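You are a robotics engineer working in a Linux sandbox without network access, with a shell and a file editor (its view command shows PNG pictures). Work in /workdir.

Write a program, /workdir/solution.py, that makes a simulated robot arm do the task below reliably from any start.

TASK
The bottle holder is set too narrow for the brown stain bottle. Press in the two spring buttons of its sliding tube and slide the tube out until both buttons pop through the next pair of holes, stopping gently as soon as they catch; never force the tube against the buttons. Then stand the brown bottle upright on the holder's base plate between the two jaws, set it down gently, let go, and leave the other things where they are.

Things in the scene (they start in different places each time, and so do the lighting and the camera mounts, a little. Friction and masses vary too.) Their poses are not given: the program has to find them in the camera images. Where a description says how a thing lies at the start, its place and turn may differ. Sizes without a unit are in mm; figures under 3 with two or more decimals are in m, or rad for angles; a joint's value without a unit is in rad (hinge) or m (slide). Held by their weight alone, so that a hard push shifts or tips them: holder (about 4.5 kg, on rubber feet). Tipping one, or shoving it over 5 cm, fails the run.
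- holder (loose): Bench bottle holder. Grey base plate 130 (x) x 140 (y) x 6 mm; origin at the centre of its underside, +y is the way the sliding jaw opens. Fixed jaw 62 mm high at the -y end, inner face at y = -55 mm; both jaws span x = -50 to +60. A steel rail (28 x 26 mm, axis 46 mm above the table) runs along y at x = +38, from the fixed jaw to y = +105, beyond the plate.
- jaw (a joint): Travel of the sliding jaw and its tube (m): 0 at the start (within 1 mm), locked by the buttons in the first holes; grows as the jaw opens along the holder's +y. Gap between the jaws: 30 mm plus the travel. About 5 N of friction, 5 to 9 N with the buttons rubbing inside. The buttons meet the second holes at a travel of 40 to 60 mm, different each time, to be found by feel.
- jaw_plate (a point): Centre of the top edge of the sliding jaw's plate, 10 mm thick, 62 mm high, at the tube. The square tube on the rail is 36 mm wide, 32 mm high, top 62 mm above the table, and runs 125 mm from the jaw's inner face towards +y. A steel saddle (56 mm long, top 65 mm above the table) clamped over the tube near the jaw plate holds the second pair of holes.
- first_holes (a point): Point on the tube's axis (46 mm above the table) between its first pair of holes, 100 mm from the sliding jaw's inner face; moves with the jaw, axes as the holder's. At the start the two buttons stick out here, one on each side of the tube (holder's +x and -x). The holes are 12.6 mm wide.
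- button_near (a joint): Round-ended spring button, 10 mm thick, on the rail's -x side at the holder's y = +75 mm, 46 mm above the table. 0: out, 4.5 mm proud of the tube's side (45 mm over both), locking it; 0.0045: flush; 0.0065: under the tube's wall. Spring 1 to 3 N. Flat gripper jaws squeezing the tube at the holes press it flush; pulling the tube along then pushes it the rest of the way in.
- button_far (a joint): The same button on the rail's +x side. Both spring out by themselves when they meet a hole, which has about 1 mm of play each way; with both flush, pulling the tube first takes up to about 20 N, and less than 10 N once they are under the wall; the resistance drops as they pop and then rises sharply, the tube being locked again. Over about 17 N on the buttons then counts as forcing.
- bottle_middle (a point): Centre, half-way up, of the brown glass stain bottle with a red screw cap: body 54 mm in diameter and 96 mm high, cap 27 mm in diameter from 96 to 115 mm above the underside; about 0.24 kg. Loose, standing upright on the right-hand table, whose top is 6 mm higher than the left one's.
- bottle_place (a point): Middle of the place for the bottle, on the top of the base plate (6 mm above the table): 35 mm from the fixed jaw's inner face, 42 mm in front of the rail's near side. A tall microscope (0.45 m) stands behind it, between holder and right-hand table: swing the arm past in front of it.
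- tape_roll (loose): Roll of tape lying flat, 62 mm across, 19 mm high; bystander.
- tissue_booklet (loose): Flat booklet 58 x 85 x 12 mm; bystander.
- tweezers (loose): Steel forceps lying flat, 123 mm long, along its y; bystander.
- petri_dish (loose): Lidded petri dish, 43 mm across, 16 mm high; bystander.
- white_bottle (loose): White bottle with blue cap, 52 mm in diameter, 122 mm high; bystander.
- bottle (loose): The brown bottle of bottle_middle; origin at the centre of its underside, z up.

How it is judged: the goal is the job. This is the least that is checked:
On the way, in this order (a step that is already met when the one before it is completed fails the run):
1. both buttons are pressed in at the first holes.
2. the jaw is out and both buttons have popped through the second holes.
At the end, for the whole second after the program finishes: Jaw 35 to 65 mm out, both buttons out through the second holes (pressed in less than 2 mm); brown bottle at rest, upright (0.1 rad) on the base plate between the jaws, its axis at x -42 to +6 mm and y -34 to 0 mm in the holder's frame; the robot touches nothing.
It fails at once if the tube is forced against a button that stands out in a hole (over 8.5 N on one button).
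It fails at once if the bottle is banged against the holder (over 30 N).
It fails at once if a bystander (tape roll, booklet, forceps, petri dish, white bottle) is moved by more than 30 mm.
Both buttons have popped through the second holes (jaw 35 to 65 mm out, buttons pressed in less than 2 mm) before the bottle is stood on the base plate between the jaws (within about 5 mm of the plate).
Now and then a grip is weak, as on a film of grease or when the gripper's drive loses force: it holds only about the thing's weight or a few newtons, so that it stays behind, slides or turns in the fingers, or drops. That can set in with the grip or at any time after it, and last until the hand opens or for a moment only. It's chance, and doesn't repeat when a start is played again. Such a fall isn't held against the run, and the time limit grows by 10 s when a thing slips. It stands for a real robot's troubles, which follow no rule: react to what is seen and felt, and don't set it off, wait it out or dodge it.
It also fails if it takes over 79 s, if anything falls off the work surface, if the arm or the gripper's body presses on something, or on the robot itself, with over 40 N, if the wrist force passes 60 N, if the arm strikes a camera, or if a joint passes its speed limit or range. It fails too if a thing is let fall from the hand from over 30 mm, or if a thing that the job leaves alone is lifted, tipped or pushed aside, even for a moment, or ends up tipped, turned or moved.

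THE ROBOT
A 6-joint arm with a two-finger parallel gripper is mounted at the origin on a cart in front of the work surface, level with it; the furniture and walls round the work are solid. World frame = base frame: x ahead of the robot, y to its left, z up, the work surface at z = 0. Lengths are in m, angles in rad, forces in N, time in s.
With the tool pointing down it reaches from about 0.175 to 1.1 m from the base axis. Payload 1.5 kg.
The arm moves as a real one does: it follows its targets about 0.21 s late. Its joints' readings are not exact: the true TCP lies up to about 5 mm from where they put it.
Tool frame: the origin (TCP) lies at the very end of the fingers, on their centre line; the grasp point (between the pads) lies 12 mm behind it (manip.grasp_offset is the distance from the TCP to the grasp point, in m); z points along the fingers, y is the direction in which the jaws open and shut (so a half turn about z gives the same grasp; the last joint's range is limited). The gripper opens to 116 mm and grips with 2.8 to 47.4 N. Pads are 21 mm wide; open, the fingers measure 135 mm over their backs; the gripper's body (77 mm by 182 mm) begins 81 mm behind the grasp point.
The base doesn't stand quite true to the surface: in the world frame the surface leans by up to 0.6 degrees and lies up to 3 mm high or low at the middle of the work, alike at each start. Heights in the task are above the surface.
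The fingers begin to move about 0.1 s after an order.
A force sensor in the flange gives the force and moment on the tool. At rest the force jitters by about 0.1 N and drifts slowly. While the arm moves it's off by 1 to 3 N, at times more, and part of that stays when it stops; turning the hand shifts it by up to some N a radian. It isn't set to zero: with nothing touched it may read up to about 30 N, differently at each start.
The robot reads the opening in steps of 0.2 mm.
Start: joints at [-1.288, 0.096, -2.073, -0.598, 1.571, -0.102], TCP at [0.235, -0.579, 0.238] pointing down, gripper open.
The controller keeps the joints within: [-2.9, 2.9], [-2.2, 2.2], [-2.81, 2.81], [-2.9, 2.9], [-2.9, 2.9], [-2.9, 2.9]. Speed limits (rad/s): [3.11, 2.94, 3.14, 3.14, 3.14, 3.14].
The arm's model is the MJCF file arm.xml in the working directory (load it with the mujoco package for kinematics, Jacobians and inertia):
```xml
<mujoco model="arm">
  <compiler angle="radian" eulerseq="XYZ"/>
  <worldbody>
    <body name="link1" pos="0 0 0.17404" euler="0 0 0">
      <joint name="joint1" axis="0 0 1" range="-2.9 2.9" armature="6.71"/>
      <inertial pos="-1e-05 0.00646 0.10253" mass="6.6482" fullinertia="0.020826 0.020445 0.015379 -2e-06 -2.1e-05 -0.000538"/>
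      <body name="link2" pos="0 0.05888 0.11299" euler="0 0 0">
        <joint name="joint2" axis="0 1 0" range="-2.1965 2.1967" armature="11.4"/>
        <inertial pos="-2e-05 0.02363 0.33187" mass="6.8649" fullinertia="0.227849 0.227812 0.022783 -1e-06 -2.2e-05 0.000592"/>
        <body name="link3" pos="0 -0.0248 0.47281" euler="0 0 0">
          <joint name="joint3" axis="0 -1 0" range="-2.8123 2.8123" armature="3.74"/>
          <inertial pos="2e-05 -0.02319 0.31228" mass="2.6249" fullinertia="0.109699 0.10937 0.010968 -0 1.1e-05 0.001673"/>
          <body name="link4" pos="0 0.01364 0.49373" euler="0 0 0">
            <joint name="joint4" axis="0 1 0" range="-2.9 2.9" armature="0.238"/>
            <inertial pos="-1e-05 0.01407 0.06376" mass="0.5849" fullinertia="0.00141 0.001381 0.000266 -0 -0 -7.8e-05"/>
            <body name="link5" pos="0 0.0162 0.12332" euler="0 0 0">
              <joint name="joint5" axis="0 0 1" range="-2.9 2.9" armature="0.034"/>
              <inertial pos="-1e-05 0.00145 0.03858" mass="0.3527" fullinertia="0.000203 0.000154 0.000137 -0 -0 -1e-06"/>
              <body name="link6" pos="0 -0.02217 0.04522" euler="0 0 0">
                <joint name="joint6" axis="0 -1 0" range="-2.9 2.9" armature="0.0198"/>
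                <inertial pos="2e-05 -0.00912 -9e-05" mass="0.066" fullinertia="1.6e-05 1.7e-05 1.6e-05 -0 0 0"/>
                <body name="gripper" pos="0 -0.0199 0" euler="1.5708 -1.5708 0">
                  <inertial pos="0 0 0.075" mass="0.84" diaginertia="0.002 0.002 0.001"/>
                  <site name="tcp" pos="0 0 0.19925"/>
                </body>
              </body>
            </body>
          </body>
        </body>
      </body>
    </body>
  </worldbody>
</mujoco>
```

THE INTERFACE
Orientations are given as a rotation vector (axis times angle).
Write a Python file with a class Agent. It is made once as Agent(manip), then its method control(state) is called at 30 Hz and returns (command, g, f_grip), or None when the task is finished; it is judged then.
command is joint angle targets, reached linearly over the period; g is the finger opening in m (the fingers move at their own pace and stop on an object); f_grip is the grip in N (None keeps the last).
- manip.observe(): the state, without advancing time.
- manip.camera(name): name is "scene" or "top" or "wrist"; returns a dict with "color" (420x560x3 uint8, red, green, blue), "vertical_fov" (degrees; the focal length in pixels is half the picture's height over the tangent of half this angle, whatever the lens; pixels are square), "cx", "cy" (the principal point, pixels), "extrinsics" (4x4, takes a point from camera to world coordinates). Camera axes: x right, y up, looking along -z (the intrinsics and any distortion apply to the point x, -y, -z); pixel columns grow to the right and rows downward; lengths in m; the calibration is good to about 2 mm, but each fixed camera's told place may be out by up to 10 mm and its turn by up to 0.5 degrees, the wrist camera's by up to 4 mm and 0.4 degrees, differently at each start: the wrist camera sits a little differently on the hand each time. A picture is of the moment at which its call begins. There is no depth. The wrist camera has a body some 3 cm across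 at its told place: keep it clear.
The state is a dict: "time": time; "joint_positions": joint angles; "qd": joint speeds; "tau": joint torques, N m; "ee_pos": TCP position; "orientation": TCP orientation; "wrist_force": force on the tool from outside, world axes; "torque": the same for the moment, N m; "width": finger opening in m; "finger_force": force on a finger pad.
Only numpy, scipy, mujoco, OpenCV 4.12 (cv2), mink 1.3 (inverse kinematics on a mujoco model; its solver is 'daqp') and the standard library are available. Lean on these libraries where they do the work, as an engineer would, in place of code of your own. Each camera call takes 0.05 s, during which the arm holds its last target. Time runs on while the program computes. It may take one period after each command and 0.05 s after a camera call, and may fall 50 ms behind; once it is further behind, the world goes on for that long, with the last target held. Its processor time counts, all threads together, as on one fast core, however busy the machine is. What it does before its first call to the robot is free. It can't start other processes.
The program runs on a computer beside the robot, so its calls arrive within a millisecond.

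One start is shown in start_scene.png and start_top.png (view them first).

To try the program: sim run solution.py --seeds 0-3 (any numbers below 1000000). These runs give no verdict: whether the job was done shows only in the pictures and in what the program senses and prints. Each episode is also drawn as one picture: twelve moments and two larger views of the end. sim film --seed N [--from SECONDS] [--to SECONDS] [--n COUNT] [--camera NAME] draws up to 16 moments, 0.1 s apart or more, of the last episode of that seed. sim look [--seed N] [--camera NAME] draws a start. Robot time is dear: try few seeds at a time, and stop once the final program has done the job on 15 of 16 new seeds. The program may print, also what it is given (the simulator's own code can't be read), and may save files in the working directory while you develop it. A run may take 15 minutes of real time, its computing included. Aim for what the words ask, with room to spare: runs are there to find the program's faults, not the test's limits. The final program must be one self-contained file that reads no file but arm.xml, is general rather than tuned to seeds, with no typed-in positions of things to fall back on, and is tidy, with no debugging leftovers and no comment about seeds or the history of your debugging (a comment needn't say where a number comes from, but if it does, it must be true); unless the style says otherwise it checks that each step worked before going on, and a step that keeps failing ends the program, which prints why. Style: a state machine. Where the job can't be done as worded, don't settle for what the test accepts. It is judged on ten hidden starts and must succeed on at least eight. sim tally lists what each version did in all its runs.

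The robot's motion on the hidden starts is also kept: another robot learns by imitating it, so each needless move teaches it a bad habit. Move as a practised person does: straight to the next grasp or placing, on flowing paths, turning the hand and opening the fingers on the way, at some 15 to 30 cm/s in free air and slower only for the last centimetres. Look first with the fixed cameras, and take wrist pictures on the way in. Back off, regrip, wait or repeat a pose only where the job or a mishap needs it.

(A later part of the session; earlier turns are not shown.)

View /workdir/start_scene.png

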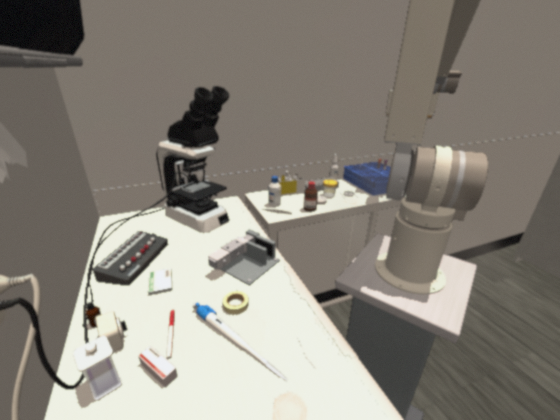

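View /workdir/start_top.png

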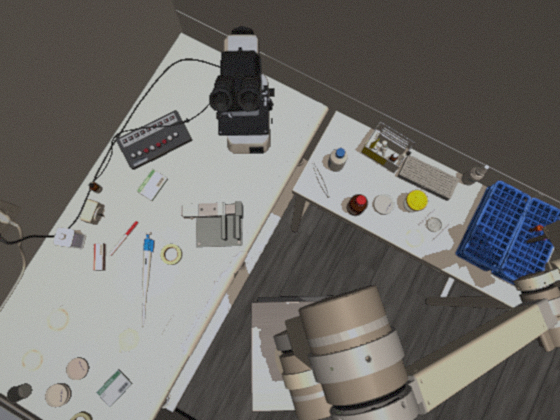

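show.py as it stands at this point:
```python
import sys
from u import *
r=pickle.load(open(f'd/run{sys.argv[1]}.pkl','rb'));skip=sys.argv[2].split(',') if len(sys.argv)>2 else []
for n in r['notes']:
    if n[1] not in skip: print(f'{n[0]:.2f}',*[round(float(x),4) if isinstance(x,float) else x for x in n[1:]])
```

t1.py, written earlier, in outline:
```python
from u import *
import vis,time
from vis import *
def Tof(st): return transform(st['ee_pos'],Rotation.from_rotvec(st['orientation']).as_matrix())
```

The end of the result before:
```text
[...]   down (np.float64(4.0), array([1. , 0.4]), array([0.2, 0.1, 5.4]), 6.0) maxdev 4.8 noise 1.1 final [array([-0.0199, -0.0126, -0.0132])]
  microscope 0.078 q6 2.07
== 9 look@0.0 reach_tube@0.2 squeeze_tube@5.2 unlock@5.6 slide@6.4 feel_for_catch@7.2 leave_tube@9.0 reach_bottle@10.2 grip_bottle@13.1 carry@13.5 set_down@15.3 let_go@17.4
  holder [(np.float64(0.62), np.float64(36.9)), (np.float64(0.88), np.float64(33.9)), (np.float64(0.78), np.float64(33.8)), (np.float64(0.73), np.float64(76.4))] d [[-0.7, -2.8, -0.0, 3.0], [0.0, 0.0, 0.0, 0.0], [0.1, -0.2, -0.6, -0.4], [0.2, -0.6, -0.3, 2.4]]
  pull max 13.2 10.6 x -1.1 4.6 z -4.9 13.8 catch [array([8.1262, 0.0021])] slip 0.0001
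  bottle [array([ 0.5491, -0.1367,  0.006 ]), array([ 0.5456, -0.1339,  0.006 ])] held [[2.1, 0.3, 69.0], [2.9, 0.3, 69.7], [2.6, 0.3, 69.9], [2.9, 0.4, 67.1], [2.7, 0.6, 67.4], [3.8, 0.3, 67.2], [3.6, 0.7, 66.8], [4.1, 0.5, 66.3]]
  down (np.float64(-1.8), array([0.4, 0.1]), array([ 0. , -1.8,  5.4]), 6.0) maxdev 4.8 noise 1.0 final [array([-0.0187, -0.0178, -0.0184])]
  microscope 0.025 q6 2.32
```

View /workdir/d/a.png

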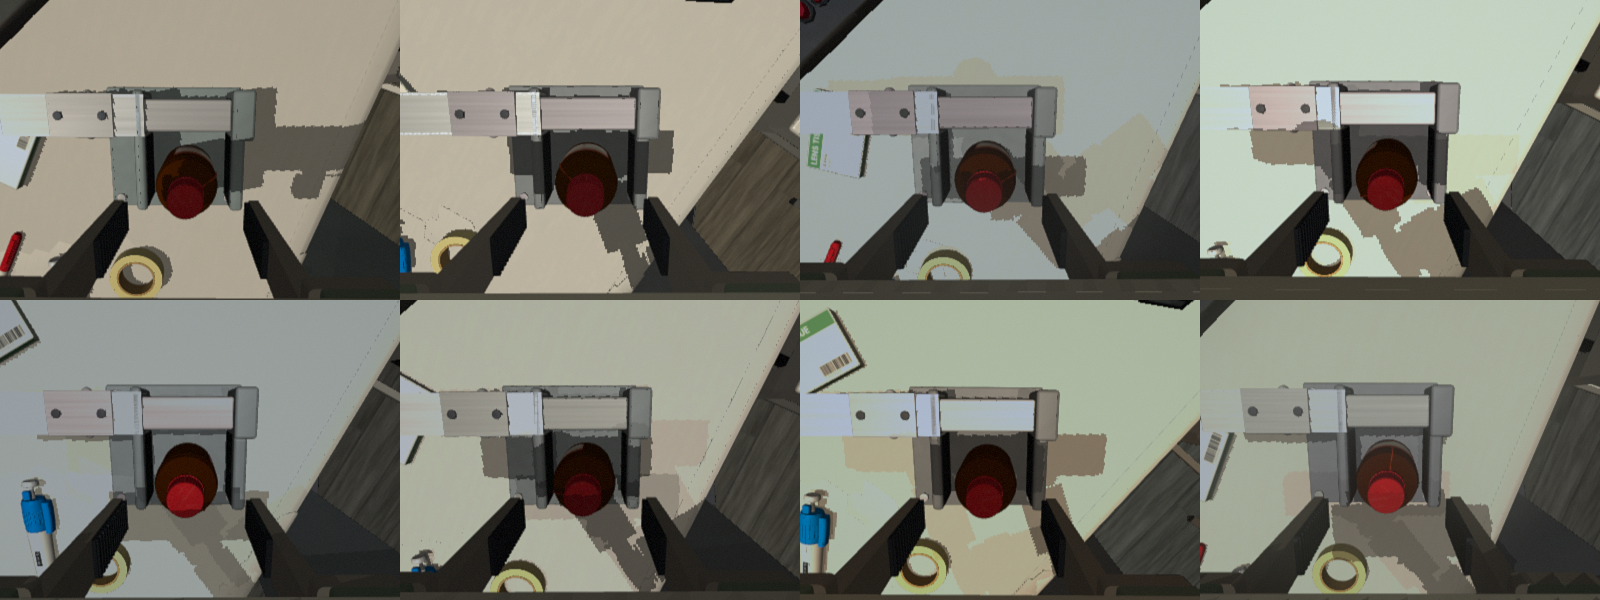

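```bash
cd /workdir; python show.py 4 down,held | awk '$2!="pull" || NR%3==0' | head -70; python show.py 8 | tail -42; cat > t4.py <<'E'
import sys
from t1 import *
ims=[]
for sd in sys.argv[1:]:
    r=pickle.load(open(f'd/run{sd}.pkl','rb'))
    for n in [n for n in r['notes'] if n[1]=='holder'][:3]:
        c=[p for p in r['pics'] if abs(p['st']['time']-n[0])<1e-6][0];H=c['extrinsics']@np.linalg.inv(r['told']);v=View(c,H@r['mount'],H,c['st']['width'])
        ims.append(draw(v,n[3],0 if n[0]<6 else n[5]-[m for m in r['notes'] if m[1]=='holder'][1][5],3,110))
cv2.imwrite('d/a.png',np.vstack([np.hstack(ims[i:i+3]) for i in range(0,len(ims),3)]))
E
python t4.py 4 9
```

View /workdir/d/a.png

```text
0.00 STATE look
0.00 look [ 0.4684  0.3189  0.     -0.2201] [ 0.4711 -0.2246  0.006 ] 1.0 [array([ 0.6099, -0.1112,  0.128 ]), array([0.312 , 0.4373, 0.128 ])]
0.13 STATE reach_tube
3.93 holder [0.5064 0.3374 0.1882] [ 0.4762  0.3221  0.0036 -0.2061] 0.7415 0.0212
4.42 holder [0.5191 0.378  0.1215] [ 0.4766  0.3197  0.007  -0.2   ] 0.8141 0.0225
5.13 STATE squeeze_tube
5.57 saddle 0.0 0.0014
5.57 STATE unlock
5.57 pull 0.0 0.0 [ 2.7 -1.1  0.5] 0.0355 40.0
5.72 pull 0.01 2.25 [ 2.4 -1.4  2.6] 0.0355 40.0
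5.82 pull 0.03 3.75 [-0.2 -4.3  7.4] 0.0355 40.0
5.92 pull 0.28 5.25 [-7.4 -8.8 12.4] 0.0355 40.0
6.02 pull 0.6 6.75 [-12.5  -8.7  16.8] 0.0355 40.0
6.12 pull 1.27 8.25 [-12.5  -9.8  15.3] 0.0355 40.0
6.22 pull 2.43 9.75 [-9.1 -9.8 13.1] 0.0355 40.0
6.28 saddle 0.0032 0.0032
6.43 STATE slide
6.50 pull 5.2 15.33 [ -5.  -11.2   7.6] 0.0355 40.0
6.60 pull 7.25 18.83 [-2.5 -7.9  3.3] 0.0355 40.0
6.70 pull 10.03 22.33 [-0.8 -8.8  1.2] 0.0355 40.0
6.80 pull 13.24 25.83 [-1.7 -7.7  1.3] 0.0355 40.0
6.80 saddle 0.0132 0.0133
6.92 pull 17.13 29.92 [-1.3 -7.8  2. ] 0.0355 40.0
7.02 pull 20.36 33.42 [-1.3 -7.9  2.2] 0.0355 40.0
7.12 pull 24.04 36.92 [-1.2 -8.3  1.5] 0.0355 40.0
7.12 saddle 0.024 0.024
7.23 pull 28.2 41.0 [-1.9 -7.7  2.1] 0.0355 40.0
7.33 pull 31.5 44.5 [-0.9 -7.3  2.4] 0.0355 40.0
7.40 saddle 0.0341 0.0341
7.48 STATE feel_for_catch
7.52 pull 38.32 49.92 [-3.  -6.9  1.1] 0.0355 40.0
7.58 saddle 0.0404 0.0405
7.73 pull 44.0 51.0 [-1.4 -6.3  0.9] 0.0355 40.0
7.83 pull 45.06 51.5 [-0.4 -5.6  0.3] 0.0355 40.0
7.93 pull 45.78 52.0 [-1.1 -4.4  0.4] 0.0355 40.0
8.03 pull 46.4 52.5 [-0.8 -3.9 -0.1] 0.0355 40.0
8.07 saddle 0.0466 0.0467
8.15 pull 47.22 53.08 [ 0.9 -4.3 -1.9] 0.0355 40.0
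8.25 pull 48.66 53.58 [ 5.9 -1.8 -8.5] 0.0355 40.0
8.35 pull 50.12 54.08 [  6.3   0.7 -11.2] 0.0355 40.0
8.45 pull 50.84 54.58 [ 5.1 -3.2 -8.1] 0.0355 40.0
8.55 pull 51.18 55.08 [ 3.4 -4.9 -5.4] 0.0355 40.0
8.65 pull 51.69 55.58 [ 2.9 -5.6 -3.9] 0.0355 40.0
8.75 pull 52.33 56.08 [ 1.8 -5.6 -3.5] 0.0355 40.0
8.82 saddle 0.0527 0.0529
8.97 pull 53.57 57.17 [ 1.6 -5.9 -1.7] 0.0355 40.0
9.07 pull 53.93 57.67 [ 0.7 -8.4  0.4] 0.0355 40.0
9.20 saddle 0.054 0.0542
9.20 catch 7.8968 0.0019
9.20 STATE leave_tube
10.28 holder [0.54   0.4358 0.1154] [ 0.4767  0.3193  0.0064 -0.1985] 0.787 0.077
10.28 STATE reach_bottle
12.40 bottle [ 0.4558 -0.1353  0.186 ] [ 0.4857 -0.2313  0.006 ]
12.88 bottle [ 0.4758 -0.2219  0.1587] [ 0.4851 -0.2303  0.006 ]
13.70 STATE grip_bottle
14.07 STATE carry
16.30 STATE set_down
18.37 STATE let_go
19.48 final -0.0191 -0.0122 -0.0129
16.13 down 95.2 [ -0.4 -47. ] [-0.3  2.2 -0.2] 20.0
16.17 down 95.0 [ -0.8 -39.2] [ 1.4  1.9 -0.9] 20.0
16.20 down 94.4 [ -1.2 -32.3] [ 0.3  2.2 -0.4] 20.0
16.23 down 93.6 [ -1.6 -26.3] [0.1 1.4 0.9] 20.0
16.27 down 92.3 [ -1.9 -21.3] [0.4 2.8 0.8] 20.0
16.30 down 90.8 [ -1.9 -17. ] [-1.1  2.   0.8] 20.0
16.33 down 88.9 [ -1.8 -13.4] [1.3 2.4 0.9] 20.0
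16.37 down 86.6 [ -1.5 -10.5] [0.6 1.4 1. ] 20.0
16.40 down 84.0 [-1.2 -8.2] [ 0.1 -0.3  0.4] 20.0
16.40 held [0.0013 0.0002 0.0678]
16.48 down 76.5 [-0.  -4.4] [-0.2  1.4 -0.3] 20.0
16.52 down 73.7 [ 0.6 -3.3] [-0.4 -0.3 -0.2] 6.0
16.55 down 71.1 [ 1.4 -2.4] [-0.3 -0.4 -0.2] 6.0
16.58 down 68.5 [ 2.6 -1.4] [-1.1 -0.7  0.3] 6.0
16.62 down 65.6 [ 3.8 -0.6] [0.2 0.5 1. ] 6.0
16.65 down 62.2 [ 4.5 -0. ] [ 0.1 -0.7 -0.3] 6.0
16.68 down 58.2 [4.8 0.2] [-0.2 -0.7  1.1] 6.0
16.72 down 53.9 [4.8 0.3] [0.1 0.3 0.2] 6.0
16.75 down 49.5 [4.6 0.2] [0.  0.1 0.9] 6.0
16.78 down 45.2 [4.4 0.1] [-0.2  0.5  1.1] 6.0
16.82 down 40.9 [4.2 0. ] [-0.2 -0.6  0.9] 6.0
16.82 held [0.0007 0.0005 0.0674]
16.90 down 30.9 [ 3.9 -0.1] [-0.1 -0.  -0.6] 6.0
16.93 down 27.4 [ 3.7 -0.2] [0.6 1.1 0.4] 6.0
16.97 down 24.2 [ 3.5 -0.3] [ 0.2  0.8 -0.5] 6.0
17.00 down 21.2 [ 3.4 -0.3] [ 0.1 -0.7  0.6] 6.0
17.03 down 18.4 [ 3.2 -0.2] [-0.1 -0.2  0.2] 6.0
17.07 down 15.6 [ 2.7 -0.2] [0.5 0.6 0.8] 6.0
17.10 down 13.1 [ 2.2 -0.2] [-0.2  1.1  0.2] 6.0
17.13 down 10.8 [ 1.6 -0.3] [ 0.6  1.4 -0.1] 6.0
17.17 down 9.0 [ 1.2 -0.3] [-0.3  0.1 -0.1] 6.0
17.20 down 7.6 [ 0.8 -0.3] [-0.3 -0.1 -1.3] 6.0
17.23 down 6.6 [ 0.6 -0.2] [-0.9 -0.5 -0.6] 6.0
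17.27 down 5.8 [ 0.5 -0.2] [-0.  -0.5 -0.8] 6.0
17.30 down 5.3 [ 0.5 -0.1] [-0.  -0.5 -1.2] 6.0
17.33 down 4.8 [0.5 0. ] [ 0.2 -0.3 -0.3] 6.0
17.37 down 4.4 [0.6 0.1] [ 0.3 -0.2 -0.8] 6.0
17.40 down 4.1 [0.7 0.2] [ 0.7 -0.4  1.1] 6.0
17.43 down 4.0 [1.  0.4] [0.2 0.1 5.4] 6.0
17.47 held [0.0008 0.0004 0.0703]
17.47 STATE let_go
18.55 final -0.0199 -0.0126 -0.0132
```

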